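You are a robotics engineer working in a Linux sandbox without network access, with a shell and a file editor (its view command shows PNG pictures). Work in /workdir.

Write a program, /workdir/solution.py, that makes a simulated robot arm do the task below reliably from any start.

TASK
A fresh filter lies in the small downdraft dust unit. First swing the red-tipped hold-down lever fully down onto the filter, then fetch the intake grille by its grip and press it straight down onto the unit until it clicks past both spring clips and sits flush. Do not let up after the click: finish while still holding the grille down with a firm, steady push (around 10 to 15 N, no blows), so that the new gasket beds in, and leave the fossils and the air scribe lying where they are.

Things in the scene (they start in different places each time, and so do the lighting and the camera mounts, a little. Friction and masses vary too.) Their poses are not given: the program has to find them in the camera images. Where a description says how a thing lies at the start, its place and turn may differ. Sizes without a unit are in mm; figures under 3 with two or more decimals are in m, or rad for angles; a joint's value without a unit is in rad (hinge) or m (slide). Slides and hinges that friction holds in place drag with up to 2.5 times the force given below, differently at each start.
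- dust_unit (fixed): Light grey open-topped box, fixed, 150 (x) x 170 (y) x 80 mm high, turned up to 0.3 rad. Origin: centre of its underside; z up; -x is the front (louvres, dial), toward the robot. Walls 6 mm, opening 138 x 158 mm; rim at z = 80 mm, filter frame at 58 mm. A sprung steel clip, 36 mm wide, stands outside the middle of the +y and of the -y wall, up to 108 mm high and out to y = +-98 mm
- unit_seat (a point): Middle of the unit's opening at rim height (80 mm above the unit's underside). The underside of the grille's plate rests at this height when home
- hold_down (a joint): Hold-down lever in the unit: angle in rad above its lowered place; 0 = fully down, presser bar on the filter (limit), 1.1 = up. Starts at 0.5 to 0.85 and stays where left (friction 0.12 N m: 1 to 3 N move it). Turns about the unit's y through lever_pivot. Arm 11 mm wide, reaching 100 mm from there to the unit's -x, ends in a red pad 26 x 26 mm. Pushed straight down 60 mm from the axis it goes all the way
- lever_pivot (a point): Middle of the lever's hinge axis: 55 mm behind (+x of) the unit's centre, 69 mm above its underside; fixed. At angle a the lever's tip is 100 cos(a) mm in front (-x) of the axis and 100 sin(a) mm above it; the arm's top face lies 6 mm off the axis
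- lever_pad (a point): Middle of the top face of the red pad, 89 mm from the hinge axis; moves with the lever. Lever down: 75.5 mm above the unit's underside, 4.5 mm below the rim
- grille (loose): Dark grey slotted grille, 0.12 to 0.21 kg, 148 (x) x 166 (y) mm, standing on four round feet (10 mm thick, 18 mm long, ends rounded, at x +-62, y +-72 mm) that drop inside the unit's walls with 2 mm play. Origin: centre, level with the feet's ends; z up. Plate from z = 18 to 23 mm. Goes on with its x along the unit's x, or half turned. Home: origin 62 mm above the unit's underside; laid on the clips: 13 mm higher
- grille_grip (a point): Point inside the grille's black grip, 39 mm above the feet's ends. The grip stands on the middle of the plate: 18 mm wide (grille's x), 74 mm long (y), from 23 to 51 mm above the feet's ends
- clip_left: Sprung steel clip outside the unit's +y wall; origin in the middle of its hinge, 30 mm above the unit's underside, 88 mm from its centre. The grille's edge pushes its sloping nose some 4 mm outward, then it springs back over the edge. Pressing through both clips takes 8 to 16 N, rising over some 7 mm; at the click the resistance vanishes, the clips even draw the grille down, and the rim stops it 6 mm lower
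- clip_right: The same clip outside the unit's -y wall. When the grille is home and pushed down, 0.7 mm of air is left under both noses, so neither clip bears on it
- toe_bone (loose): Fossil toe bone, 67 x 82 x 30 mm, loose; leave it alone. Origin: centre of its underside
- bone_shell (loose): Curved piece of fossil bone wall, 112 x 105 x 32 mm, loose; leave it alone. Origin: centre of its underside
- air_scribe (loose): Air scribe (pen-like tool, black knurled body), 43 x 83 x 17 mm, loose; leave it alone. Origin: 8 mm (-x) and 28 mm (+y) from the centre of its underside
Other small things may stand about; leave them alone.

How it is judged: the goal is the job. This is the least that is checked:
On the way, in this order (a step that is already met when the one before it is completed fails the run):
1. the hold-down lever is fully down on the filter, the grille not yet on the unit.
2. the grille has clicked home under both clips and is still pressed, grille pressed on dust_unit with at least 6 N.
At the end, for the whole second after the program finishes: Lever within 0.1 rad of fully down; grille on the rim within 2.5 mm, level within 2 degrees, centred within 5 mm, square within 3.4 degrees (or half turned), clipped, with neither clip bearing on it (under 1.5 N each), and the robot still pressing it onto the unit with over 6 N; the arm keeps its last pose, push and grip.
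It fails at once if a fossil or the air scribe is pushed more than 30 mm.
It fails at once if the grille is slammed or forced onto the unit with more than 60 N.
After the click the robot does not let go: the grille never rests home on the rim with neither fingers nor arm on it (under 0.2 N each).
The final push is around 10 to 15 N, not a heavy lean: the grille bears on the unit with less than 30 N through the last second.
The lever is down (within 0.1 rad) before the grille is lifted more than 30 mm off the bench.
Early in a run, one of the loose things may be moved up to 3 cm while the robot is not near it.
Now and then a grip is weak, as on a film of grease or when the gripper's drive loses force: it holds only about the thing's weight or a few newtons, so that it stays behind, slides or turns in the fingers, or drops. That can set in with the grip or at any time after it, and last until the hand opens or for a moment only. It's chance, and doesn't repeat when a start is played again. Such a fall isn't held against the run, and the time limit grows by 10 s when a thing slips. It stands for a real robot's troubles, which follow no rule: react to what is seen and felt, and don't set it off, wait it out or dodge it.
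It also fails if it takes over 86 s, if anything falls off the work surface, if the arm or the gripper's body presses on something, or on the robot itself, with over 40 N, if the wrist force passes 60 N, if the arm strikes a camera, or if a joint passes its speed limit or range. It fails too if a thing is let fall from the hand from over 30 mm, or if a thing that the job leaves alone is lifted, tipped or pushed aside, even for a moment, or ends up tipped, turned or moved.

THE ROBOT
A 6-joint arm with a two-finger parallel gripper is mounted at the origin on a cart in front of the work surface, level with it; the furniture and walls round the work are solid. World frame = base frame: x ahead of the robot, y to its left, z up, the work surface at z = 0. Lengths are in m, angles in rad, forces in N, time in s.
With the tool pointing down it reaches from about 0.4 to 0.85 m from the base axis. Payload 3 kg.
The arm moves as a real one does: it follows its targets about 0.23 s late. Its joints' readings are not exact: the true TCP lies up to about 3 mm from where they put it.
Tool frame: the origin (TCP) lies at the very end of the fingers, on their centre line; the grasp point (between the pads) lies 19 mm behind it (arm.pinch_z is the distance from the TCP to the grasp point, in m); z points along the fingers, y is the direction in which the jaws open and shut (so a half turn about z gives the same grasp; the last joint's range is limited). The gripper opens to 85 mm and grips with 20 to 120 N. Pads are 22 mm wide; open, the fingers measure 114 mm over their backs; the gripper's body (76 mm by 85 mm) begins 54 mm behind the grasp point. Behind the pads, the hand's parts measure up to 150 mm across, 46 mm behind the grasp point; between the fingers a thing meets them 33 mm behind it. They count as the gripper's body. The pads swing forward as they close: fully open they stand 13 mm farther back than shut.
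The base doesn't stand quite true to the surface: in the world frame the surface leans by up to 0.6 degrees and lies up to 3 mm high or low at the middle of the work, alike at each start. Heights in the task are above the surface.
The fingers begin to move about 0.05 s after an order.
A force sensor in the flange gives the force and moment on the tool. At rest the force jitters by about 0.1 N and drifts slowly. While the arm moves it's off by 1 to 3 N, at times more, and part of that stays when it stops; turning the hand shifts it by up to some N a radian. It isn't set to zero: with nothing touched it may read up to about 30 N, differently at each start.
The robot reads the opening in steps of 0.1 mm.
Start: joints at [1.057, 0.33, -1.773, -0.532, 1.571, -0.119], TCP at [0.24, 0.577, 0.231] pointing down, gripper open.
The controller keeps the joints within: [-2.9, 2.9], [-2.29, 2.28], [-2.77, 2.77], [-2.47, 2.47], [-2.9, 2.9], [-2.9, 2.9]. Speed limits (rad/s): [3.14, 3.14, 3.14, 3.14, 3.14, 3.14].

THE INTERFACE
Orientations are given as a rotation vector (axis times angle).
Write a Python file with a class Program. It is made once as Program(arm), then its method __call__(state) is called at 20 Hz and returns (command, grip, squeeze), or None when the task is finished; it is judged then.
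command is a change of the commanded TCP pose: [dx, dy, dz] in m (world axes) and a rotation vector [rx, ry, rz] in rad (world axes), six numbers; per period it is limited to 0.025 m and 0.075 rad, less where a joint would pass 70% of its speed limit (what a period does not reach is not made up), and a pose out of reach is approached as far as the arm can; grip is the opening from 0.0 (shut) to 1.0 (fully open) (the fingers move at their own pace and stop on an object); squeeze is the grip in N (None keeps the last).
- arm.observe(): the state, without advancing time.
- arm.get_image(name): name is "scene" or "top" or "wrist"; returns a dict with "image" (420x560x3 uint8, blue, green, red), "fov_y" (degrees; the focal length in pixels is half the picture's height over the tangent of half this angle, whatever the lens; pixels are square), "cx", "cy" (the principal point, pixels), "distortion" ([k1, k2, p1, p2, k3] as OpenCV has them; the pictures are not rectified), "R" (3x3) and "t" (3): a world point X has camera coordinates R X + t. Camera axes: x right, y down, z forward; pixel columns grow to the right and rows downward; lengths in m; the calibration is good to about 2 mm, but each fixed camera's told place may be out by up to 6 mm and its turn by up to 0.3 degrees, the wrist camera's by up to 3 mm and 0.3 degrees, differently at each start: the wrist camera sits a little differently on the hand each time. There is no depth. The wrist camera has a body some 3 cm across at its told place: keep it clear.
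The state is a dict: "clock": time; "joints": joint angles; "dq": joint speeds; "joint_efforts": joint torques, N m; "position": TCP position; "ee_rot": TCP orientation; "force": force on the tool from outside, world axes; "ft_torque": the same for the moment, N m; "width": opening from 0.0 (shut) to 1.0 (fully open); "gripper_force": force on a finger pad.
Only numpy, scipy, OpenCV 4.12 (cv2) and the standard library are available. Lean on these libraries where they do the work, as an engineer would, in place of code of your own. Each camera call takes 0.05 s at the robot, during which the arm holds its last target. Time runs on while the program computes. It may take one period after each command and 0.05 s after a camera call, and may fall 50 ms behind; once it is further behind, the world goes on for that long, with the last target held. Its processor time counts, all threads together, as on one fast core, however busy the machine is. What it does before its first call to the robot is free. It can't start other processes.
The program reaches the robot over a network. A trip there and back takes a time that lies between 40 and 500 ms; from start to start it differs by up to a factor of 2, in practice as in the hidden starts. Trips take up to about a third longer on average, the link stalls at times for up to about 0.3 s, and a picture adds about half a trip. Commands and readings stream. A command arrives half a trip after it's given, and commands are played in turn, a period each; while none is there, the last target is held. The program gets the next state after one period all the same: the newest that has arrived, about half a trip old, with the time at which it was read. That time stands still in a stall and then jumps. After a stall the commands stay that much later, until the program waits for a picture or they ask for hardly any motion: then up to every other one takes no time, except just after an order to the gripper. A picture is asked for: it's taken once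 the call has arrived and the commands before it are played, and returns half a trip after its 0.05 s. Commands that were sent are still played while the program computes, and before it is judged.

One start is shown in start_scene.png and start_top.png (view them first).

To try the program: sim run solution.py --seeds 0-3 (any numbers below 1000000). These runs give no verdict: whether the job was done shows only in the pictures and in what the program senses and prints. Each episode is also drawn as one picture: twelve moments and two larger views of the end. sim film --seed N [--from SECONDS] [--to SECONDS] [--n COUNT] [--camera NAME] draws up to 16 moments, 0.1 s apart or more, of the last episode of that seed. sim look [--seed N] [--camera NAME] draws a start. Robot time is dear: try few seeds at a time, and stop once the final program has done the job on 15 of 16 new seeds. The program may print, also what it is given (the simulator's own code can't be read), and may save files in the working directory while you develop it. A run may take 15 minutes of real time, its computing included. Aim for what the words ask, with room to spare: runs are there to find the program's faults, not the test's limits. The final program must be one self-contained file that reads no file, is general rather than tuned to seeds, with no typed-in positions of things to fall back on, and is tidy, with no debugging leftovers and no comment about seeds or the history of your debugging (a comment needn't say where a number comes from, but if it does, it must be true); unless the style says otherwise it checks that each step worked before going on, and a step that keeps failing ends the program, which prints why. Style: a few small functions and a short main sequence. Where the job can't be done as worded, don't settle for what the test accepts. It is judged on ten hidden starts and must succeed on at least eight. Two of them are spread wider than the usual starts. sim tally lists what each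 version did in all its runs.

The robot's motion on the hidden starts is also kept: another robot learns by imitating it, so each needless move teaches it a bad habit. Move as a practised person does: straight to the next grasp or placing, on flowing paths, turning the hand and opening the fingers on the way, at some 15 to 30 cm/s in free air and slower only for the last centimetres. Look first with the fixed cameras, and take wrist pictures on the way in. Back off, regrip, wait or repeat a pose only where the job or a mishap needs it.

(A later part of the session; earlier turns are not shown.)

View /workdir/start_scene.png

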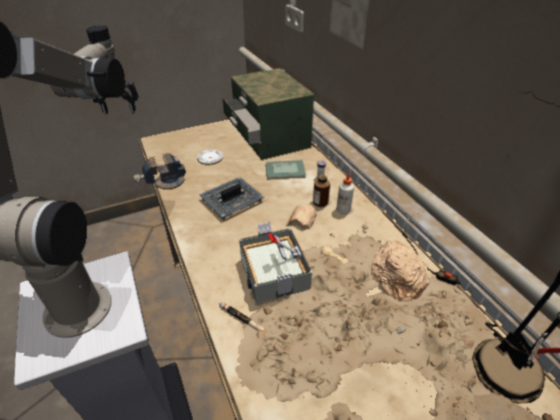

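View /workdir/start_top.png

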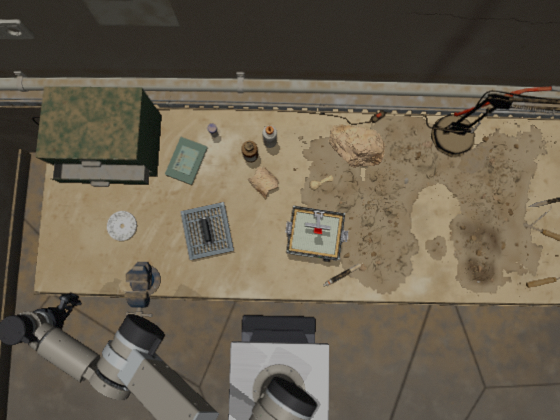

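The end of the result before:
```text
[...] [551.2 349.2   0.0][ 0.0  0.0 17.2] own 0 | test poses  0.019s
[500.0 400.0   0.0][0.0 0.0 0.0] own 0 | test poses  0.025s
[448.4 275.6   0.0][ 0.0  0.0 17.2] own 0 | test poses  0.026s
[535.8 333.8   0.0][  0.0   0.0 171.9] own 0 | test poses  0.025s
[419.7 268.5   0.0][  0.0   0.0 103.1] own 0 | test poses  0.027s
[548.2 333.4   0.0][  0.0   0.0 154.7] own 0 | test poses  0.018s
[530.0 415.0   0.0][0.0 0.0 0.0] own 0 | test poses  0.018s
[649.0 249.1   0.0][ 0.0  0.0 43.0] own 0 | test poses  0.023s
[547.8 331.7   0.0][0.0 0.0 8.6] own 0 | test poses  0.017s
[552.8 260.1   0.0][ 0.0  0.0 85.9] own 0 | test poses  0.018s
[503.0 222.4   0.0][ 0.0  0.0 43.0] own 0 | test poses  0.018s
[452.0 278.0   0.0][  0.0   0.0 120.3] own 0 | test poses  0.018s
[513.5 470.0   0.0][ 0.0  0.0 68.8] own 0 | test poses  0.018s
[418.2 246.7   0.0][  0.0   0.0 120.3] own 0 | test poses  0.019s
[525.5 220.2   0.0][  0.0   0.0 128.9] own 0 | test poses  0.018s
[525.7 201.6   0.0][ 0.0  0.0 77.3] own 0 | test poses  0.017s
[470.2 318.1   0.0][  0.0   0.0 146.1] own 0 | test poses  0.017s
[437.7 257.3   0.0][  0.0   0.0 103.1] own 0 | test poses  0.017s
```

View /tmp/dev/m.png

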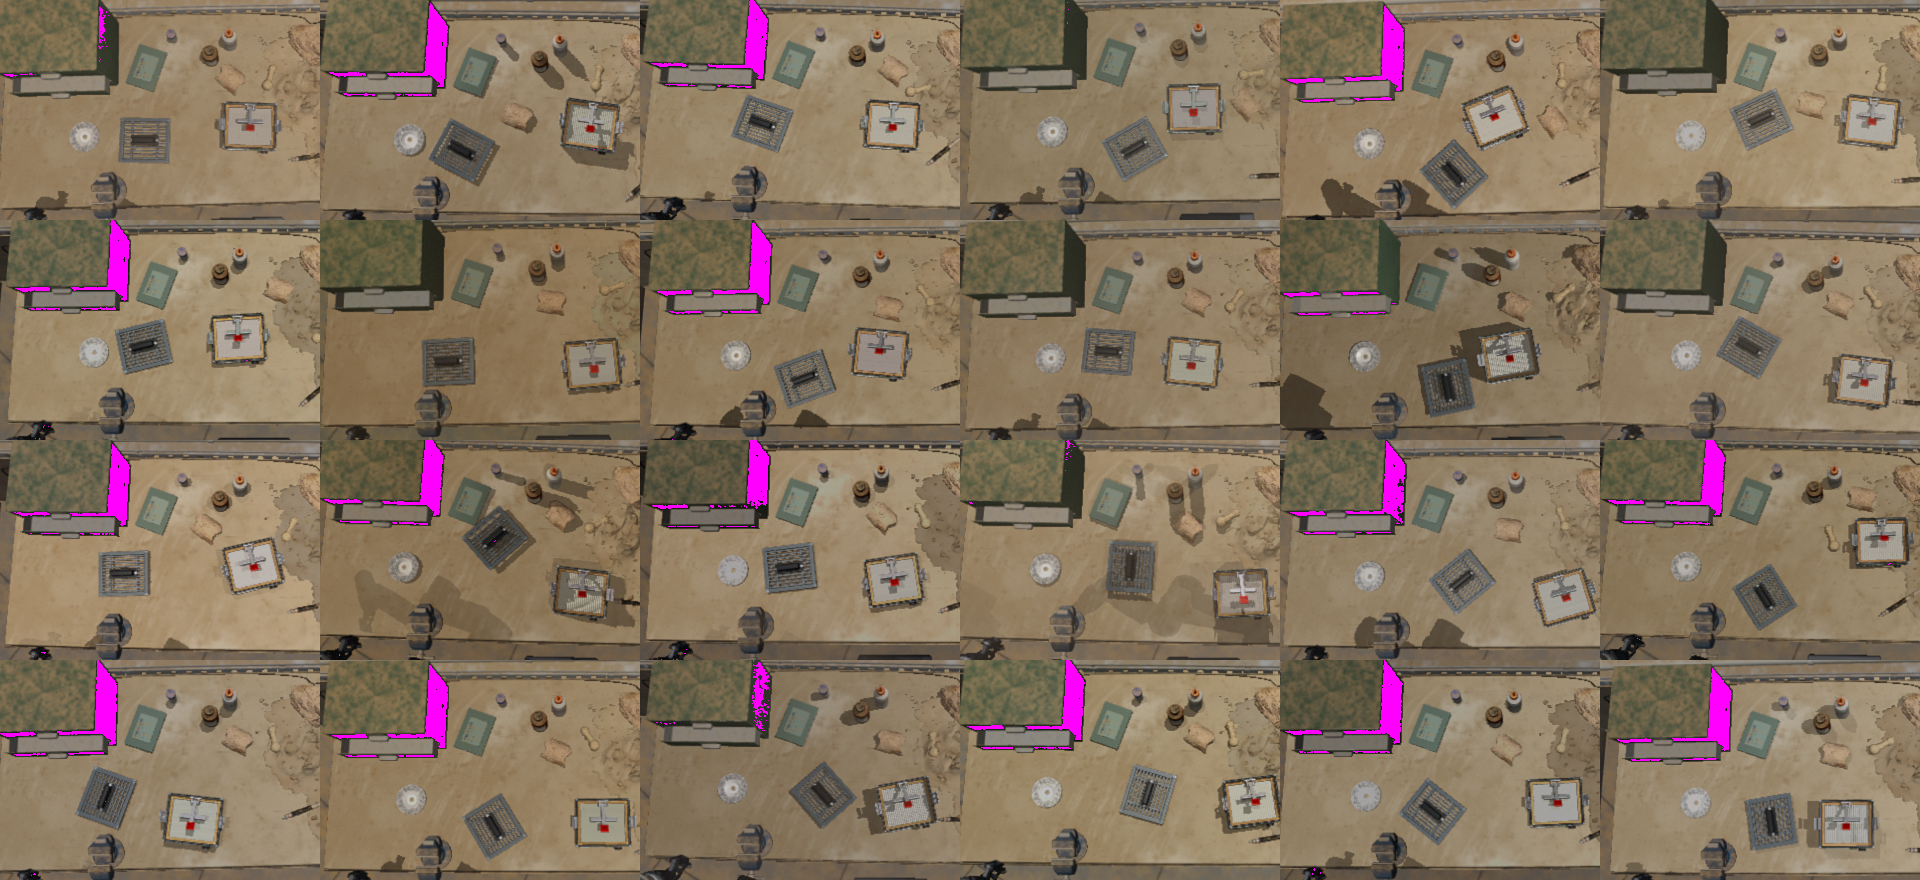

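```bash
cd /workdir; cat solution.py; ls . pics | head -100; cat /tmp/dev/t11.py
```

```text
"""Swing the dust unit's hold-down lever down, then click the grille home and keep it pressed.

Poses are 4 x 4 matrices in the world frame; lengths in m, forces in N. Steps that move the
robot are generators that yield one command per control period.
"""
from collections import deque
from itertools import chain

import cv2
import numpy as np
from scipy.interpolate import BSpline
from scipy.optimize import differential_evolution, least_squares
from scipy.spatial.transform import Rotation

DT = 0.05
SPEED, ACCELERATION = 0.28, 0.9
TURN_RADIUS = 0.21      # path length that one radian of hand turn counts for
SQUEEZE = 22.0          # light, so that the grille can settle flat in the fingers
STROKE = 0.085          # full opening of the gripper
OPENING = 0.045         # opening on the way to the grip
TRIES = 4
PUSH = 13.5             # grille on unit at the end: the arm's push plus the grille's weight
STIFFNESS = 24e3        # N/m, of the arm leaning on the unit

PAD_DOWN = 0.0755       # top of the lowered lever's pad above the unit's underside
GRILLE_HOME = 0.062     # ends of the seated grille's feet above the unit's underside
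CLIP_TOUCH = 0.0135     # how far above home the grille meets the clips
PLATE_TOP = 0.023       # top of the grille's plate above the ends of its feet
DRAWER_UNDERSIDE = 0.085    # about where the cabinet's drawer juts out above the bench

# Each thing: half size and height of its outline, how much darker than the bench its border
# is at least (log), and its looks from above as nested rectangles (half size, blue-green-red).
BENCH = (100, 135, 155)
UNIT = dict(half=(0.075, 0.085), top=0.0775, darker=0.1, looks=[
    ((0.079, 0.089), BENCH), ((0.075, 0.085), (55, 55, 55)), ((0.067, 0.077), (70, 130, 180)),
    ((0.059, 0.069), (150, 160, 160)), ((0.012, 0.012), (30, 30, 160))])
GRILLE = dict(half=(0.074, 0.083), top=0.0215, darker=-np.inf, looks=[
    ((0.084, 0.093), BENCH), ((0.074, 0.083), (90, 88, 85)), ((0.012, 0.039), (25, 25, 25))])

# Freedoms of a fitted pose, out of x, y, z and the turns about them.
LEVEL, IN_JAWS, FREE = [0, 1, 2, 5], [0, 1, 2, 3, 5], [0, 1, 2, 3, 4, 5]


class Failure(Exception):
    """The job cannot go on."""


class Mishap(Exception):
    """The grille has to be fetched again."""


# ---------------------------------------------------------------- geometry

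def pose(xyz=(0, 0, 0), rotvec=(0, 0, 0)):
    """A pose, or a stack of them, from position and rotation vector."""
    out = np.tile(np.eye(4), np.shape(rotvec)[:-1] + (1, 1))
    out[..., :3, :3] = Rotation.from_rotvec(np.array(rotvec, float)).as_matrix()
    out[..., :3, 3] = xyz
    return out


def turn(angle):
    return pose(rotvec=(0, 0, angle))


def hand_at(x, y, z):
    """Hand pose in a thing's frame: fingers down, jaws along its x, camera on its +y side."""
    return pose((x, y, z), np.pi * np.sqrt([0.5, 0.5, 0]))


def at_height(frame, z):
    out = frame.copy()
    out[2, 3] = z
    return out


def raised(frame, dz):
    return at_height(frame, frame[2, 3] + dz)


def yaw(frame):
    return np.arctan2(frame[1, 0], frame[0, 0])


def tilt(frame):
    return np.arccos(min(abs(frame[2, 2]), 1.0))


def levelled(frame):
    return pose(frame[:3, 3], (0, 0, yaw(frame)))


def difference(a, b):
    """Shift and rotation vector, in world axes, that take pose a to pose b."""
    return np.r_[b[:3, 3] - a[:3, 3], Rotation.from_matrix(b[:3, :3] @ a[:3, :3].T).as_rotvec()]


def displaced(frame, step):
    out = pose(rotvec=step[3:]) @ frame
    out[:3, 3] = frame[:3, 3] + step[:3]
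    return out


def path(poses, end_speed):
    """One pose per period along a smooth curve that has the given poses as its control polygon."""
    control = np.array([difference(poses[0], p) for p in poses])
    degree = min(2, len(poses) - 1)
    knots = np.pad(np.linspace(0, 1, len(poses) - degree + 1), degree, "edge")
    curve = BSpline(knots, control, degree)(np.linspace(0, 1, 200))
    pieces = np.diff(curve, axis=0) * np.repeat([1, TURN_RADIUS], 3)
    length = np.r_[0, np.cumsum(np.linalg.norm(pieces, axis=1))]
    done = speed = 0.0
    while done < length[-1]:
        braking = np.sqrt(end_speed ** 2 + ACCELERATION * (length[-1] - done))
        speed = min(SPEED, speed + ACCELERATION * DT, braking)
        done += speed * DT
        yield displaced(poses[0], np.array([np.interp(done, length, c) for c in curve.T]))


def swing_point(angle):
    """Hand pose in the unit's frame with the shut fingers' front edge on the lever's pad."""
    radius, face, finger = 0.091, 0.0065, 0.007
    return hand_at(0.055 - radius * np.cos(angle) + face * np.sin(angle) + finger, 0,
                   0.069 + radius * np.sin(angle) + face * np.cos(angle))


def handy_side(grille, unit):
    """Of the grille's two equal poses, the one needing least hand turn within the last joint's range."""
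    bearing = np.arctan2(grille[1, 3], grille[0, 3])
    middle = min(yaw(unit), bearing - 0.55)
    return grille if np.cos(yaw(grille) - middle) >= 0 else grille @ turn(np.pi)


# ---------------------------------------------------------------- vision

def extrinsics(shot):
    return np.vstack([np.column_stack([shot["R"], shot["t"]]), [0, 0, 0, 1]])


def focal(shot):
    return shot["image"].shape[0] / 2 / np.tan(np.radians(shot["fov_y"]) / 2)


def project(shot, frame, points):
    """Pixels of points given in a frame, with the lens's radial distortion."""
    to_camera = extrinsics(shot) @ frame
    seen = points @ to_camera[..., :3, :3].swapaxes(-1, -2) + to_camera[..., None, :3, 3]
    ray = seen[..., :2] / np.maximum(seen[..., 2:], 1e-3)
    r2 = np.minimum((ray ** 2).sum(-1, keepdims=True), 2.0)
    k1, k2, _, _, k3 = shot["distortion"]
    return ray * (1 + r2 * (k1 + r2 * (k2 + r2 * k3))) * focal(shot) + (shot["cx"], shot["cy"])


def features(image):
    """Log brightness and warmth; the bench is warm in light and shade, the grey parts are not."""
    blue, green, red = cv2.split(np.log(image.astype(np.float32) + 20))
    return np.dstack([green, 2 * (red - blue)])


def grid(half, z, cell):
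    x, y = (cell * np.arange(-round(h / cell), round(h / cell) + 1) for h in half)
    return np.dstack(np.meshgrid(x, y, [z], indexing="ij"))


def search(shot, thing, guesses, radius, cell=0.005):
    """Slide the thing's looks over the plane of each guessed pose; return the best pose and score."""
    extent = thing["looks"][0][0]
    spots = np.abs(grid(extent, 0, cell)[..., :2])
    template = np.full(spots.shape[:2] + (3,), BENCH)
    for half, colour in thing["looks"]:
        template[(spots <= half).all(-1)] = colour
    template = features(template)
    distance = (extrinsics(shot) @ guesses[0])[2, 3]
    image = features(cv2.GaussianBlur(shot["image"], None, 0.4 * cell * focal(shot) / distance))
    plane = grid(np.add(extent, radius), thing["top"], cell)
    found = []
    for guess in guesses:
        view = cv2.remap(image, project(shot, guess, plane).astype(np.float32), None,
                         cv2.INTER_LINEAR, borderMode=cv2.BORDER_REPLICATE)
        _, score, _, (col, row) = cv2.minMaxLoc(cv2.matchTemplate(view, template, cv2.TM_CCOEFF_NORMED))
        x, y, _ = plane[row + template.shape[0] // 2, col + template.shape[1] // 2]
        found.append((guess @ pose((x, y, 0)), score))
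    return max(found, key=lambda f: f[1])


def survey(shot, thing, yaws, least_score, name):
    """Search all of the bench that lies within reach."""
    found, score = search(shot, thing, [pose((0.55, 0.15, 0)) @ turn(a) for a in yaws], 0.42)
    if score < least_score:
        raise Failure(f"the top camera does not show the {name}")
    return found


def survey_unit(shot):
    return survey(shot, UNIT, np.arange(-0.6, 0.61, 0.1), 0.33, "unit")


def survey_grille(shot):
    return survey(shot, GRILLE, np.arange(0, np.pi, 0.15), 0.53, "grille")


def outline(thing):
    """Points on the four sides of the thing's top, clear of corners and clips, and their tangents."""
    (hx, hy), count = thing["half"], 32
    y = np.linspace(-hy + 0.008, hy - 0.008, count)
    x = np.outer((-1, 1), np.linspace(0.026, hx - 0.008, count // 2)).ravel()
    sides = [(-hx, y), (hx, y), (x, -hy), (x, hy)]
    points = np.vstack([np.column_stack(np.broadcast_arrays(*side, thing["top"])) for side in sides])
    return points, np.repeat([(0, 1, 0), (0, -1, 0), (-1, 0, 0), (1, 0, 0)], count, axis=0)


def profiles(channel, pixels, across, steps):
    lines = pixels[:, None] + np.reshape(steps, (-1, 1)) * across[:, None]
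    return cv2.remap(channel, lines.astype(np.float32), None, cv2.INTER_CUBIC,
                     borderMode=cv2.BORDER_REPLICATE)


def steepest_rise(channel, pixels, across, reach):
    """Offset and size of the steepest rise of a channel along a short line through each pixel."""
    steps = np.arange(-reach - 1, reach + 1.1, 0.25)
    values = profiles(channel, pixels, across, steps)
    rise = values[:, 8:] - values[:, :-8]
    return steps[4:-4][rise.argmax(1)], rise.max(1)


def fit(shot, thing, start, freedoms, reaches=(20, 10, 4, 2, 2)):
    """Fit the outline to grey-to-warm edges.

    Returns the pose and the share that fits of the worst of three sides: the fingers may hide one end.
    """
    points, tangents = outline(thing)
    image = cv2.GaussianBlur(shot["image"].astype(np.float32), None, 0.8)
    brightness, warmth = cv2.split(features(image))
    red_over_blue = image[..., 2] - image[..., 0]
    warmth = 0.5 * warmth + 0.01 * red_over_blue  # the ratio holds in shade, the difference in glare

    def moved(values):
        return start @ pose(*np.split(values @ np.eye(6)[freedoms], 2))

    def misses(values):
        return ((project(shot, moved(values), points) - edge) * across).sum(1) * used

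    values = np.zeros(len(freedoms))
    for reach in reaches:
        pixels = project(shot, moved(values), points)
        along = project(shot, moved(values), points + 0.001 * tangents) - pixels
        across = along[:, ::-1] * (1, -1) / np.linalg.norm(along, axis=1, keepdims=True)
        offset, rise = steepest_rise(warmth, pixels, across, reach)
        if reach <= 2:  # a linear channel does not pull the edge toward its darker side
            offset, _ = steepest_rise(red_over_blue, pixels, across, reach)
        edge = pixels + offset[:, None] * across
        inside, outside = profiles(brightness, edge, across, (-5, 5)).T
        in_view = ((pixels > 2) & (pixels < np.array(warmth.shape[::-1]) - 3)).all(1)
        used = in_view & (rise > 0.12) & (outside - inside > thing["darker"])
        if used.sum() < 20:
            return start, 0.0
        values = least_squares(misses, values, loss="cauchy", f_scale=reach / 4,
                               x_scale=0.01, max_nfev=15).x
    shares = (used & (np.abs(misses(values)) < 1)).reshape(4, -1).mean(1)
    return moved(values), min(shares[0], shares[1], shares[2:].max())


def best_fit(shot, thing, starts, freedoms):
    """Try starting poses until the outline fits well; None if it fits from none of them."""
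    best, best_share = None, 0.3
    for start in starts:
        found, share = fit(shot, thing, start, freedoms)
        if share > best_share and np.linalg.norm(found[:3, 3] - start[:3, 3]) < 0.018:
            best, best_share = found, share
        if best_share > 0.55:
            break
    if best is not None and freedoms != LEVEL and tilt(best) < np.radians(1.5):  # too little to tell
        best, _ = fit(shot, thing, levelled(best), LEVEL, reaches=(4, 2, 2))
    return best


def around(frame, step):
    """The pose itself, then its neighbours in its own plane, nearest first."""
    return [frame @ pose(shift) for shift in sorted(grid((2 * step, 2 * step), 0, step).reshape(-1, 3),
                                                    key=np.linalg.norm)]


def grille_pattern():
    """Pairs of points, the first darker or greyer than the second: across the outline, and within it."""
    edge, tangents = outline(GRILLE)
    outward = np.cross((0, 0, 1), tangents) * np.resize([0.003, 0.001], (len(edge), 1))
    slats = [[(x, y, 0.022), (x + to_slot, y, 0.022)]
             for y in (-0.064, -0.052, -0.03, -0.01, 0.01, 0.03, 0.052, 0.064)
             for x in 0.0115 * np.arange(-4, 5) if abs(x) > 0.02 or abs(y) > 0.045
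             for to_slot in (-0.00575, 0.00575)]
    grip = [[(0, y, 0.05), (x, y, 0.022)] for y in np.linspace(-0.03, 0.03, 12) for x in (-0.023, 0.023)]
    return np.stack([edge - outward, edge + outward], axis=1), np.array(slats + grip)


def shading(shot):
    return cv2.GaussianBlur(features(shot["image"]).sum(-1), None, 1.0)


def agreement(shot, shade, frames, pairs):
    """For each of a stack of poses, how well the picture bears out the pairs, from -1 to 1."""
    pixels = project(shot, frames, pairs.reshape(-1, 3)).astype(np.float32)
    seen = cv2.remap(shade, pixels, None, cv2.INTER_LINEAR, borderMode=cv2.BORDER_REPLICATE)
    return np.tanh(4 * (seen[:, 1::2] - seen[:, ::2])).mean(1)


def shows_slats(shot, grille):
    return agreement(shot, shading(shot), grille[None], grille_pattern()[1])[0] > 0.45


def grille_on_bench(shot, guess):
    """The grille standing on its feet near the guess, or None."""
    rough, _ = search(shot, GRILLE, [guess @ turn(a) for a in np.arange(-0.7, 0.71, 0.1)], 0.08)
    grille = best_fit(shot, GRILLE, [rough], FREE)
    return grille if grille is not None and tilt(grille) < 0.05 and shows_slats(shot, grille) else None


def grille_askew(shot, guess):
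    """The grille leaning or lying on something near the guess, found by its whole pattern, or None."""
    shade, pairs = shading(shot), np.concatenate(grille_pattern())
    slopes = [(0, 0), (0.5, 0), (-0.5, 0), (0, 0.5), (0, -0.5)]
    starts = [search(shot, GRILLE, [guess @ pose((0, 0, z), (*slope, a))], 0.1)[0]
              for z in (0.01, 0.045, 0.08) for slope in slopes for a in np.arange(-0.9, 0.91, 0.15)]
    best = differential_evolution(
        lambda v: -agreement(shot, shade, guess @ pose(v[:3].T, v[3:].T), pairs),
        bounds=[(-0.14, 0.14)] * 2 + [(-0.01, 0.11)] + [(-0.9, 0.9)] * 2 + [(-1.1, 1.1)],
        init=[difference(np.eye(4), np.linalg.inv(guess) @ start) for start in starts],
        strategy="randtobest1bin", recombination=0.9, maxiter=120, polish=False,
        vectorized=True, updating="deferred").x
    grille = guess @ pose(best[:3], best[3:])
    return grille if shows_slats(shot, grille) else None


def draw_out(shot, grille):
    """How far toward the robot the grille must move to rise clear of the cabinet's open drawer."""
    image = cv2.GaussianBlur(shot["image"].astype(np.float32), None, 0.7)
    bright = image[image[..., 1] > np.percentile(image[..., 1], 75)]   # mostly bench
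    blue, green, red = cv2.split(image * (BENCH / np.median(bright, axis=0)))
    cabinet = (green < 60) & (green > 1.1 * np.maximum(red, blue))     # dark green in neutral light
    footprint = grid(np.add(GRILLE["half"], 0.014), DRAWER_UNDERSIDE, 0.002)
    for shift in np.arange(0, 0.061, 0.005):
        pixels = project(shot, pose((-shift, 0, 0)) @ at_height(levelled(grille), 0), footprint)
        if cv2.remap(cabinet.astype(np.uint8), pixels.astype(np.float32), None, cv2.INTER_NEAREST).sum() < 3:
            return shift
    return 0.0


# ---------------------------------------------------------------- the job

class Program:
    def __init__(self, arm):
        self.arm = arm
        self.opening = STROKE
        self.forces = deque(maxlen=5)   # the latest vertical force readings
        self.unit = None                # the unit's pose
        self.last_known = None          # the grille's pose when it was last seen or felt
        self.in_hand = None             # the grille's pose in the hand's frame
        self.felt_over_seen = 0.0       # how much higher the fingers feel things than the camera sees them
        self.steps = self.job()

    def __call__(self, state):
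        self.state = state
        self.hand = pose(state["position"], state["ee_rot"])
        self.forces.append(state["force"][2])
        try:
            return next(self.steps), self.opening / STROKE, SQUEEZE
        except StopIteration:
            print(f"Done: the grille is home and bears on the unit with {self.push():.1f} N.")
        except Failure as why:
            print("Gave up:", why)
        return None

    def job(self):
        self.start = self.target = self.hand
        self.hand_in_camera = extrinsics(self.arm.get_image("wrist")) @ self.hand
        overview = self.arm.get_image("top")
        self.unit, self.last_known = survey_unit(overview), survey_grille(overview)
        yield from self.lower_lever()
        view_height = 0.13
        for _ in range(TRIES):
            try:
                grille, clearance = yield from self.find_grille(self.last_known, view_height)
                yield from self.grasp(grille, clearance)
                yield from self.carry(draw_out(overview, grille))
                yield from self.seat()
                return
            except Mishap as why:
                print("Fetching the grille again:", why)
                view_height = 0.2
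        raise Failure(f"the grille is not home after {TRIES} tries")

    # Moving and sensing

    def command(self, target):
        step, self.target = difference(self.target, target), target
        return step

    def glide(self, *poses, end_speed=0.0):
        for target in path([self.target, *poses], end_speed):
            yield self.command(target)

    def hold(self, seconds):
        for _ in range(round(seconds / DT)):
            yield np.zeros(6)

    def sink(self, speed, floor):
        """A step down; a floor just under the arm's last reading limits the force despite delays."""
        z = self.target[2, 3]
        return self.command(at_height(self.target, min(z, max(z - speed * DT, floor))))

    def zero_sensor(self):
        self.unloaded = np.median(self.forces)

    def push(self):
        return self.forces[-1] - self.unloaded

    def gap(self):
        return self.state["width"] * STROKE

    def check_hold(self):
        if self.gap() < 0.012:
            raise Mishap("it is not in the fingers")
        self.last_known = self.hand @ self.in_hand

    # The lever

    def look_at_unit(self):
        for _ in range(3):
            unit = best_fit(self.arm.get_image("wrist"), UNIT, around(self.unit, 0.015), LEVEL)
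            if unit is not None:
                self.unit = unit
                return
        raise Failure("the wrist camera does not show the unit")

    def lower_lever(self):
        """Swing the lever down by its pad and feel for its stop."""
        self.opening = 0.0
        view = self.unit @ hand_at(0.025, 0, 0.185)
        yield from self.glide(at_height(view, self.target[2, 3] - 0.02), view)
        yield from self.hold(0.1)
        self.look_at_unit()
        self.zero_sensor()
        yield from self.glide(*(self.unit @ swing_point(a) for a in np.linspace(0.95, 0.04, 6)))
        yield from self.hold(0.2)  # the arm is still slowing, and would blur the picture
        self.look_at_unit()  # from where the grille will be put on, so the arm's errors cancel
        stop = self.unit[2, 3] + PAD_DOWN
        for _ in range(round(10 / DT)):
            yield self.sink(0.004, self.hand[2, 3] - 0.0018)
            self.felt_over_seen = self.hand[2, 3] - stop
            if self.push() > 8 and abs(self.felt_over_seen) < 0.006:
                return
            if self.push() > 25 or self.felt_over_seen < -0.008:
                break
        raise Failure("the lever's stop is not felt where it should be")

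    # Fetching the grille

    def move_over(self, goal):
        """Rise, cross to the goal, and open the fingers once they are above the rim."""
        top = at_height(self.target, max(self.target[2, 3], goal[2, 3] + 0.015))
        lead = displaced(top, 0.25 * difference(top, at_height(goal, top[2, 3])))
        for command in self.glide(top, lead, goal):
            if self.target[2, 3] > self.unit[2, 3] + 0.11:
                self.opening = OPENING
            yield command

    def find_grille(self, guess, view_height):
        """Return the grille's pose, and how far above its plate the fingertips should stay."""
        for _ in range(2):
            guess = handy_side(at_height(levelled(guess), self.unit[2, 3]), self.unit)
            yield from self.move_over(guess @ hand_at(0, 0, view_height))
            shot = self.arm.get_image("wrist")
            for finder, clearance in ((grille_on_bench, 0.0015), (grille_askew, 0.004)):
                grille = finder(shot, guess)
                if grille is not None:
                    return grille, clearance
            yield from self.move_over(self.start)  # out of the top camera's way
            guess, view_height = survey_grille(self.arm.get_image("top")), 0.2
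        raise Failure("the wrist camera does not show the grille")

    def grasp(self, grille, clearance):
        """Take the grip with the fingertips just above the plate; grip anew if the hold is weak."""
        grip = raised(grille @ hand_at(0, 0, PLATE_TOP + clearance), self.felt_over_seen)
        self.in_hand, self.last_known = np.linalg.inv(grip) @ grille, grille
        yield from self.glide(grip @ pose((0, 0, -0.06)), grip @ pose((0, 0, -0.03)), grip)
        for _ in range(3):
            yield from self.hold(0.25)
            self.opening = 0.0
            for _ in range(round(1.1 / DT)):
                yield np.zeros(6)
                if 0.012 < self.gap() < 0.022 and self.state["gripper_force"] > 0.7 * SQUEEZE:
                    return
            self.opening = OPENING
            self.check_hold()
        raise Mishap("the fingers get no firm hold")

    def seated_hand(self):
        """Where the hand is when the grille, as it sits in the fingers, is home."""
        return self.unit @ pose((0, 0, GRILLE_HOME)) @ np.linalg.inv(self.in_hand)

    def hover(self):
        """Just above the clips, and a little short, so that the grille's edges show against the bench."""
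        return displaced(self.seated_hand(), np.r_[self.unit[:3, :3] @ (0, 0.006, 0.039), 0, 0, 0])

    def carry(self, draw_back):
        """Lift the grille clear, drawing it back first if need be, and turn it on the way to the unit."""
        goal, back = self.hover(), pose((-draw_back, 0, 0))
        low = [raised(self.target, 0.025), back @ raised(self.target, 0.025)] if draw_back else []
        top = back @ at_height(levelled(self.target @ self.in_hand) @ hand_at(0, 0, 0), goal[2, 3] + 0.04)
        across = np.r_[goal[:2, 3] - top[:2, 3], 0, 0, 0, 0]
        lead = displaced(top, across * min(0.3, 0.04 / np.linalg.norm(across)))
        late = raised(displaced(goal, -0.15 * across), 0.025)
        for command in chain(self.glide(*low) if low else (), self.glide(top, lead, late, goal)):
            yield command
            self.check_hold()

    # Pressing it home

    def look_in_hand(self):
        """Measure how the grille sits in the fingers; return its pose, or None if it is not seen."""
        shot = self.arm.get_image("wrist")
        hand = np.linalg.inv(extrinsics(shot)) @ self.hand_in_camera
        starts = [hand @ self.in_hand @ pose((0, along, -down), (turned, 0, 0))
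                  for along in (0, -0.012, 0.012) for down in (0, 0.015) for turned in (0, -0.25, 0.25)]
        grille = best_fit(shot, GRILLE, starts, IN_JAWS)
        if grille is not None:
            self.in_hand = np.linalg.inv(hand) @ grille
        return grille

    def seat(self):
        """Press the grille through the clips and end with a steady push on it."""
        for _ in range(TRIES):
            yield from self.line_up()
            if (yield from self.press_home()):
                return
            print("The grille does not go in; lining it up again.")
            yield from self.glide(raised(self.target, 0.025), self.hover())
            yield from self.hold(0.2)
        raise Failure("the grille does not go into the unit")

    def line_up(self):
        """Bring the feet to just above the rim."""
        for _ in range(3):
            if self.look_in_hand() is not None:
                break
            yield from self.hold(0.1)
            self.check_hold()
        else:
            print("The grille is felt but not seen in the fingers; going by the grasp.")
        home = self.seated_hand()
        for command in self.glide(raised(home, 0.033), raised(home, 0.02), end_speed=0.015):
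            yield command
            self.check_hold()
        self.zero_sensor()

    def press_home(self):
        """Return True once the grille is home and pressed, False if it stands on something."""
        for _ in range(TRIES):
            home = self.seated_hand()[2, 3]
            if not (yield from self.press_through(home)):
                return False
            yield from self.bed_in()
            grille = self.look_in_hand()
            proud = self.hand[2, 3] - home if grille is None else grille[2, 3] - self.unit[2, 3] - GRILLE_HOME
            if proud < 0.0035:  # not yet clicked, it would stand at least 6 mm proud
                yield from self.bed_in()
                if not 8 < self.push() < 20:
                    raise Failure("the push does not settle")
                return True
        raise Failure("the grille does not click home")

    def press_through(self, home):
        """Sink past the clips to just above the rim; return False if the grille jams above them."""
        end, touched = home - 0.0002, False
        for _ in range(round(5 / DT)):
            self.check_hold()
            height = self.hand[2, 3]
            if height > home + 0.0185 and self.push() < 3.5:
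                self.zero_sensor()
            if self.push() > 3.5 and not touched:  # clips met early mean that the rim comes early too
                end, touched = max(end, height - CLIP_TOUCH), True
            if self.push() > (12 if height > home + 0.0155 else 24):
                return height < end + 0.005
            if height < end + 0.002:
                return True
            yield self.sink(0.015, max(end, min(height - 0.007, end + 0.010)))
        return False

    def bed_in(self):
        """Bring the push near its set value and leave it there: the joints stick, then jump by some N."""
        unfelt, adjusting, calm = deque(maxlen=10), False, 0
        for _ in range(round(12 / DT)):
            self.check_hold()
            miss = PUSH - self.push()
            adjusting = abs(miss) > (2.5 if adjusting else 4.0)
            calm = 0 if adjusting else calm + 1
            if calm > 8:
                return
            # Steps that the late readings do not show yet count as taken.
            unfelt.append(0.3 * (miss / STIFFNESS - sum(unfelt)) if adjusting else 0.0)
            yield self.command(raised(self.target, -unfelt[-1]))
.:
pics
solution.py
start_scene.png
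start_top.png

pics:
film_10_1.png
film_10_2.png
film_10_3.png
film_10_4.png
film_11_3.png
film_15_13.png
film_15_14.png
film_15_21.png
film_15_3.png
film_16_5.png
film_17_6.png
film_18_7.png
film_19_8.png
film_20_6.png
film_21_7.png
film_22_8.png
film_26_20.png
film_26_23.png
film_26_28.png
film_26_29.png
film_34_100.png
film_34_101.png
film_34_102.png
film_34_103.png
film_34_104.png
film_34_105.png
film_34_106.png
film_34_107.png
film_36_103.png
film_36_106.png
film_4_1.png
film_4_2.png
film_52_200.png
film_52_201.png
film_52_202.png
film_52_203.png
film_52_204.png
film_52_205.png
film_52_206.png
film_52_207.png
film_52_208.png
film_52_209.png
film_52_210.png
film_52_211.png
film_52_212.png
film_52_213.png
film_52_214.png
film_52_215.png
film_6_1.png
film_6_2.png
look_1.png
look_10.png
look_11.png
look_12.png
look_13.png
look_14.png
look_15.png
look_16.png
look_17.png
look_18.png
look_19.png
look_2.png
look_20.png
look_21.png
look_22.png
look_23.png
look_24.png
look_25.png
look_26.png
look_27.png
look_28.png
look_29.png
look_3.png
look_30.png
look_31.png
look_32.png
look_33.png
look_4.png
look_5.png
look_6.png
look_7.png
look_8.png
look_9.png
part_0_3.png
part_1_103.png
part_2_106.png
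part_3_206.png
part_4_212.png
part_5_211.png
part_6_211.png
exec(open('an.py').read().split('n=int(sys')[0])
import time
d0=pickle.load(open('top211.pkl','rb'))
tops={}
for f in sorted(glob.glob('d/q_*')): D=load(f);tops[tuple(D['unit'][:2,3].round(2))]=D['shots'][1][1]
tops=[d0]+list(tops.values())+[dict(d0,image=cv2.imread(f'/workdir/pics/look_{i}.png')) for i in range(9,33)]
for k,d in enumerate(tops):
    g=survey_grille(d);t=time.time();a=draw_out(d,g);t=time.time()-t
    print(show(g),'own %.0f'%(a*1e3),'| test poses',[round(draw_out(d,pose((x,y,0),(0,0,w)))*1e3) for x,y,w in((.537,.438,2.7),(.57,.44,2.7),(.58,.45,0),(.5,.45,0))] if k<=12 else '','%.3fs'%t)
```

```bash
cd /tmp/dev; cp /workdir/solution.py .; cat > t12.py <<'E'
exec(open('an.py').read().split('n=int(sys')[0])
d0=pickle.load(open('top211.pkl','rb'))
tops={}
for f in sorted(glob.glob('d/q_*')): D=load(f);tops[tuple(D['unit'][:2,3].round(2))]=D['shots'][1][1]
tops=[d0]+list(tops.values())+[dict(d0,image=cv2.imread(f'/workdir/pics/look_{i}.png')) for i in range(9,33)]
tiles=[]
for k,d in enumerate(tops):
    image = cv2.GaussianBlur(d["image"].astype(np.float32), None, 0.7)
    bright = image[image[..., 1] > np.percentile(image[..., 1], 75)]
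    n=image * (BENCH / np.median(bright, axis=0))
    c=project(d,np.eye(4),np.array([[0.645,0.47,0.085]]))[0].astype(int)
    t=np.clip(n[max(c[1]-40,0):c[1]+40,c[0]-50:c[0]+50]*1.4,0,255).astype(np.uint8)
    t=cv2.resize(t,(250,200),interpolation=cv2.INTER_NEAREST)
    cv2.putText(t,str(k),(3,195),0,0.6,(0,255,255),2)
    tiles.append(t)
while len(tiles)%7: tiles.append(tiles[0]*0)
cv2.imwrite('o.png',np.vstack([np.hstack(tiles[i:i+7]) for i in range(0,len(tiles),7)]))
print(len(tops))
E
python3 t12.py
```

View /tmp/dev/o.png

```text
37
```

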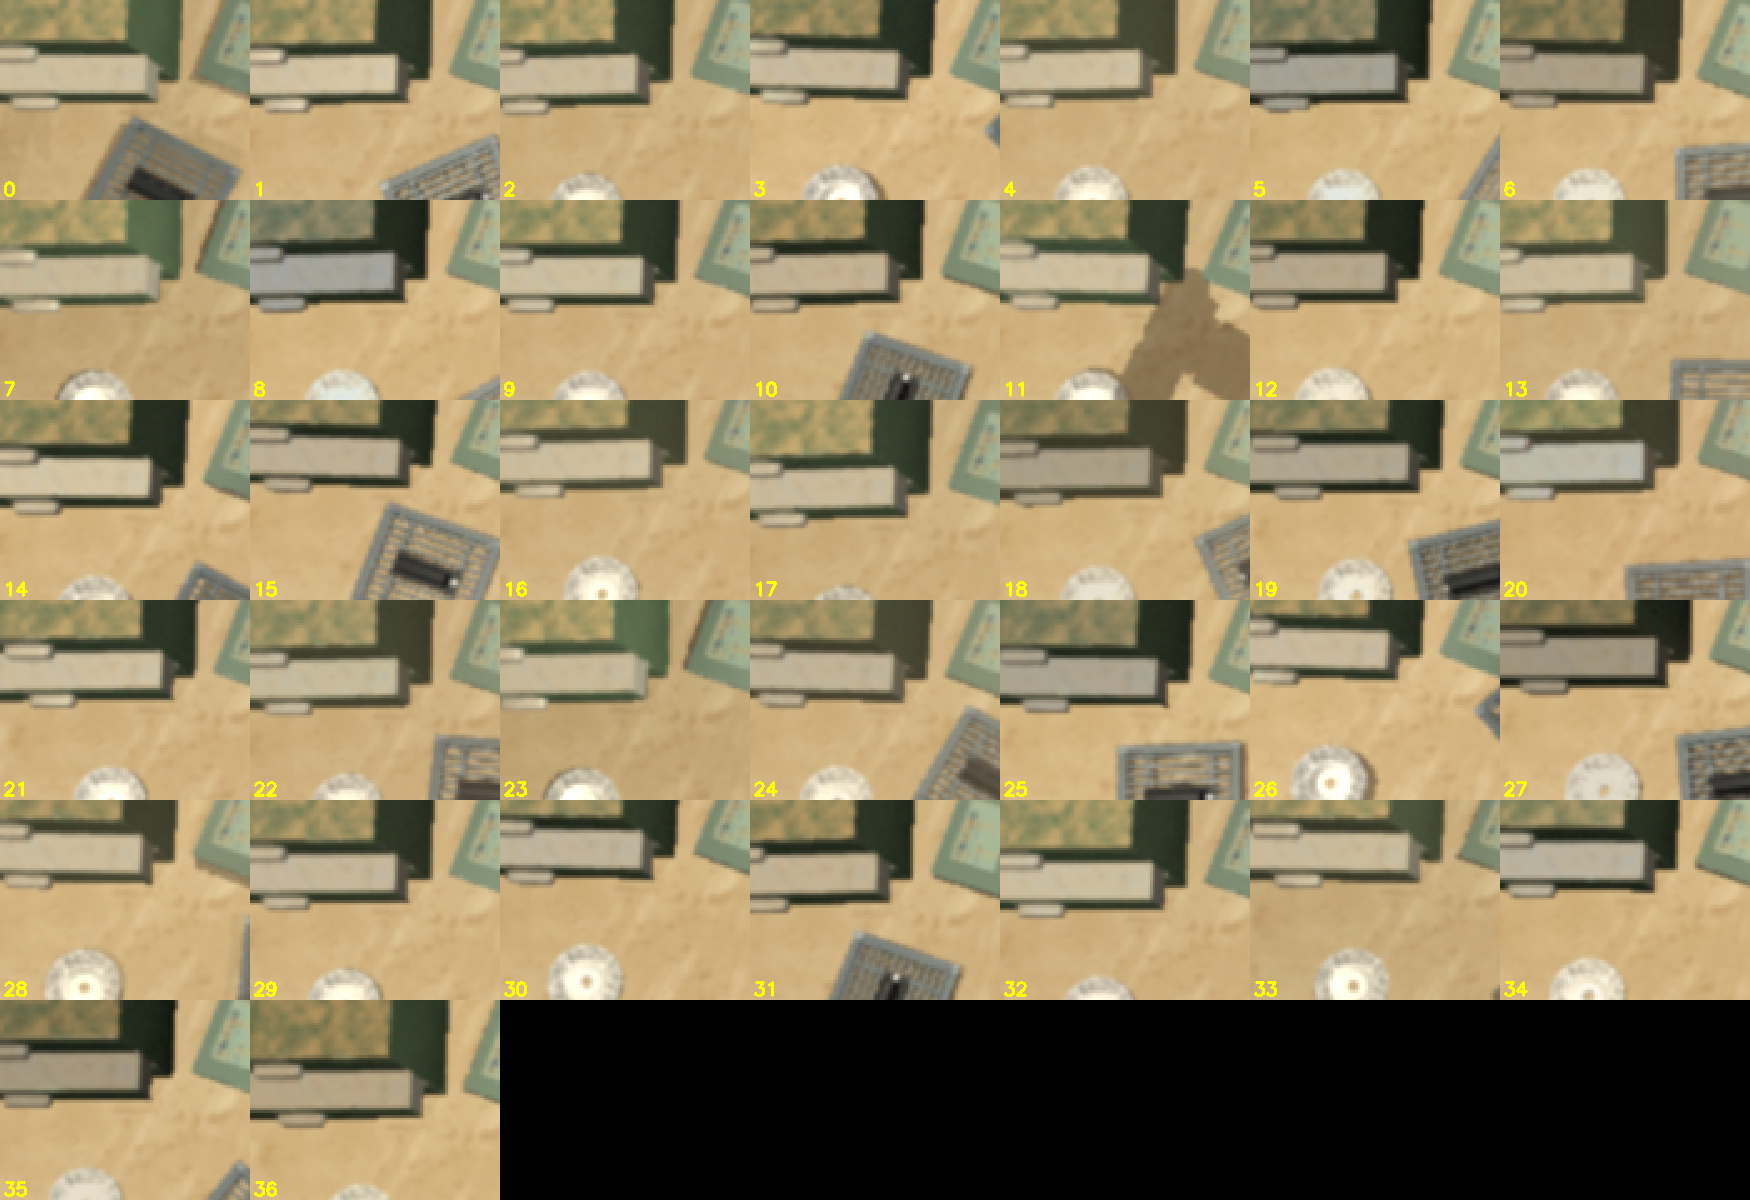

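```bash
cd /tmp/dev; cat > t13.py <<'E'
exec(open('t12.py').read().split('tiles=[]')[0])
N=[];G=[]
for d in tops:
    image = cv2.GaussianBlur(d["image"].astype(np.float32), None, 0.7)
    bright = image[image[..., 1] > np.percentile(image[..., 1], 75)]
    N.append(cv2.split(image * (BENCH / np.median(bright, axis=0))));G.append(survey_grille(d))
fp=grid(np.add(GRILLE["half"], 0.014), DRAWER_UNDERSIDE, 0.002)
def cnt(d,m,g): return int(cv2.remap(m.astype(np.uint8), project(d,at_height(levelled(g),0),fp).astype(np.float32), None, cv2.INTER_NEAREST).sum())
T=pose((.57,.46,0),(0,0,2.7))
res=[]
for gm in (70,80,90,100):
  for r in (0.9,0.92,0.94,0.97,1.0):
    for b in (1.1,1.15,1.2,1.25,1.3):
      fpos=[];hit=[]
      for d,(B,Gr,R),g in zip(tops,N,G):
        m=(Gr<gm)&(Gr>r*R)&(Gr>b*B)
        fpos.append(cnt(d,m,g));hit.append(cnt(d,m,T))
      res.append((sum(f>=3 for f in fpos[1:])+sum(h<10 for h in hit),gm,r,b,sorted(fpos[1:])[-4:],sorted(hit)[:5],fpos[0]))
for r in sorted(res)[:15]:print(r)
E
python3 t13.py
```

```text
(1, 70, 0.9, 1.3, [0, 1, 2, 51], [60, 70, 78, 84, 118], 60)
(1, 70, 0.92, 1.3, [0, 0, 0, 43], [42, 62, 70, 84, 117], 60)
(1, 70, 0.94, 1.3, [0, 0, 0, 43], [35, 62, 70, 78, 81], 51)
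(1, 80, 0.94, 1.3, [0, 0, 0, 43], [35, 62, 78, 78, 86], 57)
(1, 90, 0.94, 1.3, [0, 0, 0, 43], [35, 62, 78, 78, 86], 57)
(1, 100, 0.94, 1.3, [0, 0, 2, 43], [35, 62, 78, 78, 86], 57)
(2, 70, 0.94, 1.25, [0, 2, 4, 43], [35, 62, 70, 81, 85], 51)
(2, 70, 0.97, 1.3, [0, 0, 0, 43], [0, 15, 34, 47, 53], 33)
(2, 80, 0.92, 1.3, [0, 2, 3, 43], [42, 62, 81, 89, 117], 66)
(2, 80, 0.97, 1.3, [0, 0, 0, 43], [0, 15, 34, 47, 56], 38)
(2, 90, 0.97, 1.3, [0, 0, 0, 43], [0, 15, 34, 47, 56], 38)
(2, 100, 0.97, 1.3, [0, 0, 0, 43], [0, 15, 34, 47, 56], 38)
(3, 70, 0.97, 1.25, [0, 2, 4, 43], [0, 15, 34, 47, 53], 33)
(3, 80, 0.9, 1.3, [2, 9, 11, 51], [60, 85, 88, 89, 118], 66)
(3, 80, 0.94, 1.25, [0, 11, 14, 43], [37, 69, 81, 85, 88], 57)
```

```bash
cd /workdir; python3 - <<'E'
s=open('solution.py').read()
s=s.replace("""    cabinet = (green < 60) & (green > 1.1 * np.maximum(red, blue))     # dark green in neutral light
""","""    cabinet = (green < 80) & (green > 0.94 * red) & (green > 1.3 * blue)   # dark, and neither warm nor grey
""").replace("""75)]   # mostly bench""","""75)]  # mostly bench""").replace("1.3 * blue)   #","1.3 * blue)  #")
open('solution.py','w').write(s)
E
cd /tmp/dev; cp /workdir/solution.py .; python3 t11.py; awk 'length>110' solution.py
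```

```text
[536.9 438.2   0.0][  0.0   0.0 154.7] own 15 | test poses [15, 45, 25, 0] 0.025s
[515.2 383.0   0.0][ 0.0  0.0 25.8] own 0 | test poses [10, 40, 25, 0] 0.018s
[412.8 264.2   0.0][  0.0   0.0 128.9] own 0 | test poses [15, 45, 25, 0] 0.025s
[627.3 235.7   0.0][ 0.0  0.0 43.0] own 0 | test poses [5, 40, 20, 0] 0.020s
[466.6 265.2   0.0][ 0.0  0.0 25.8] own 0 | test poses [5, 40, 20, 0] 0.019s
[520.5 299.5   0.0][ 0.0  0.0 60.2] own 0 | test poses [10, 40, 20, 0] 0.018s
[532.2 334.4   0.0][0.0 0.0 8.6] own 0 | test poses [10, 40, 25, 0] 0.019s
[412.2 256.5   0.0][  0.0   0.0 103.1] own 0 | test poses [15, 45, 30, 0] 0.018s
[493.8 289.4   0.0][ 0.0  0.0 25.8] own 0 | test poses [10, 40, 20, 0] 0.027s
[428.6 258.6   0.0][  0.0   0.0 120.3] own 0 | test poses [15, 50, 25, 0] 0.028s
[516.3 463.5   0.0][ 0.0  0.0 68.8] own 0 | test poses [10, 45, 25, 0] 0.018s
[417.0 280.1   0.0][  0.0   0.0 171.9] own 0 | test poses [10, 45, 25, 0] 0.020s
[424.3 211.9   0.0][0.0 0.0 8.6] own 0 | test poses [10, 45, 20, 0] 0.020s
[505.0 345.0   0.0][0.0 0.0 0.0] own 0 | test poses  0.018s
[474.0 351.9   0.0][  0.0   0.0 154.7] own 0 | test poses  0.020s
[563.9 422.5   0.0][  0.0   0.0 163.3] own 10 | test poses  0.019s
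[478.1 246.2   0.0][ 0.0  0.0 34.4] own 0 | test poses  0.019s
[396.5 244.6   0.0][  0.0   0.0 128.9] own 0 | test poses  0.020s
[576.5 290.5   0.0][ 0.0  0.0 25.8] own 0 | test poses  0.018s
[551.2 349.2   0.0][ 0.0  0.0 17.2] own 0 | test poses  0.018s
[500.0 400.0   0.0][0.0 0.0 0.0] own 0 | test poses  0.018s
[448.4 275.6   0.0][ 0.0  0.0 17.2] own 0 | test poses  0.019s
[535.8 333.8   0.0][  0.0   0.0 171.9] own 0 | test poses  0.018s
[419.7 268.5   0.0][  0.0   0.0 103.1] own 0 | test poses  0.018s
[548.2 333.4   0.0][  0.0   0.0 154.7] own 0 | test poses  0.018s
[530.0 415.0   0.0][0.0 0.0 0.0] own 0 | test poses  0.019s
[649.0 249.1   0.0][ 0.0  0.0 43.0] own 0 | test poses  0.019s
[547.8 331.7   0.0][0.0 0.0 8.6] own 0 | test poses  0.017s
[552.8 260.1   0.0][ 0.0  0.0 85.9] own 0 | test poses  0.020s
[503.0 222.4   0.0][ 0.0  0.0 43.0] own 0 | test poses  0.018s
[452.0 278.0   0.0][  0.0   0.0 120.3] own 0 | test poses  0.018s
[513.5 470.0   0.0][ 0.0  0.0 68.8] own 0 | test poses  0.019s
[418.2 246.7   0.0][  0.0   0.0 120.3] own 0 | test poses  0.019s
[525.5 220.2   0.0][  0.0   0.0 128.9] own 0 | test poses  0.017s
[525.7 201.6   0.0][ 0.0  0.0 77.3] own 0 | test poses  0.018s
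[470.2 318.1   0.0][  0.0   0.0 146.1] own 0 | test poses  0.018s
[437.7 257.3   0.0][  0.0   0.0 103.1] own 0 | test poses  0.018s
```

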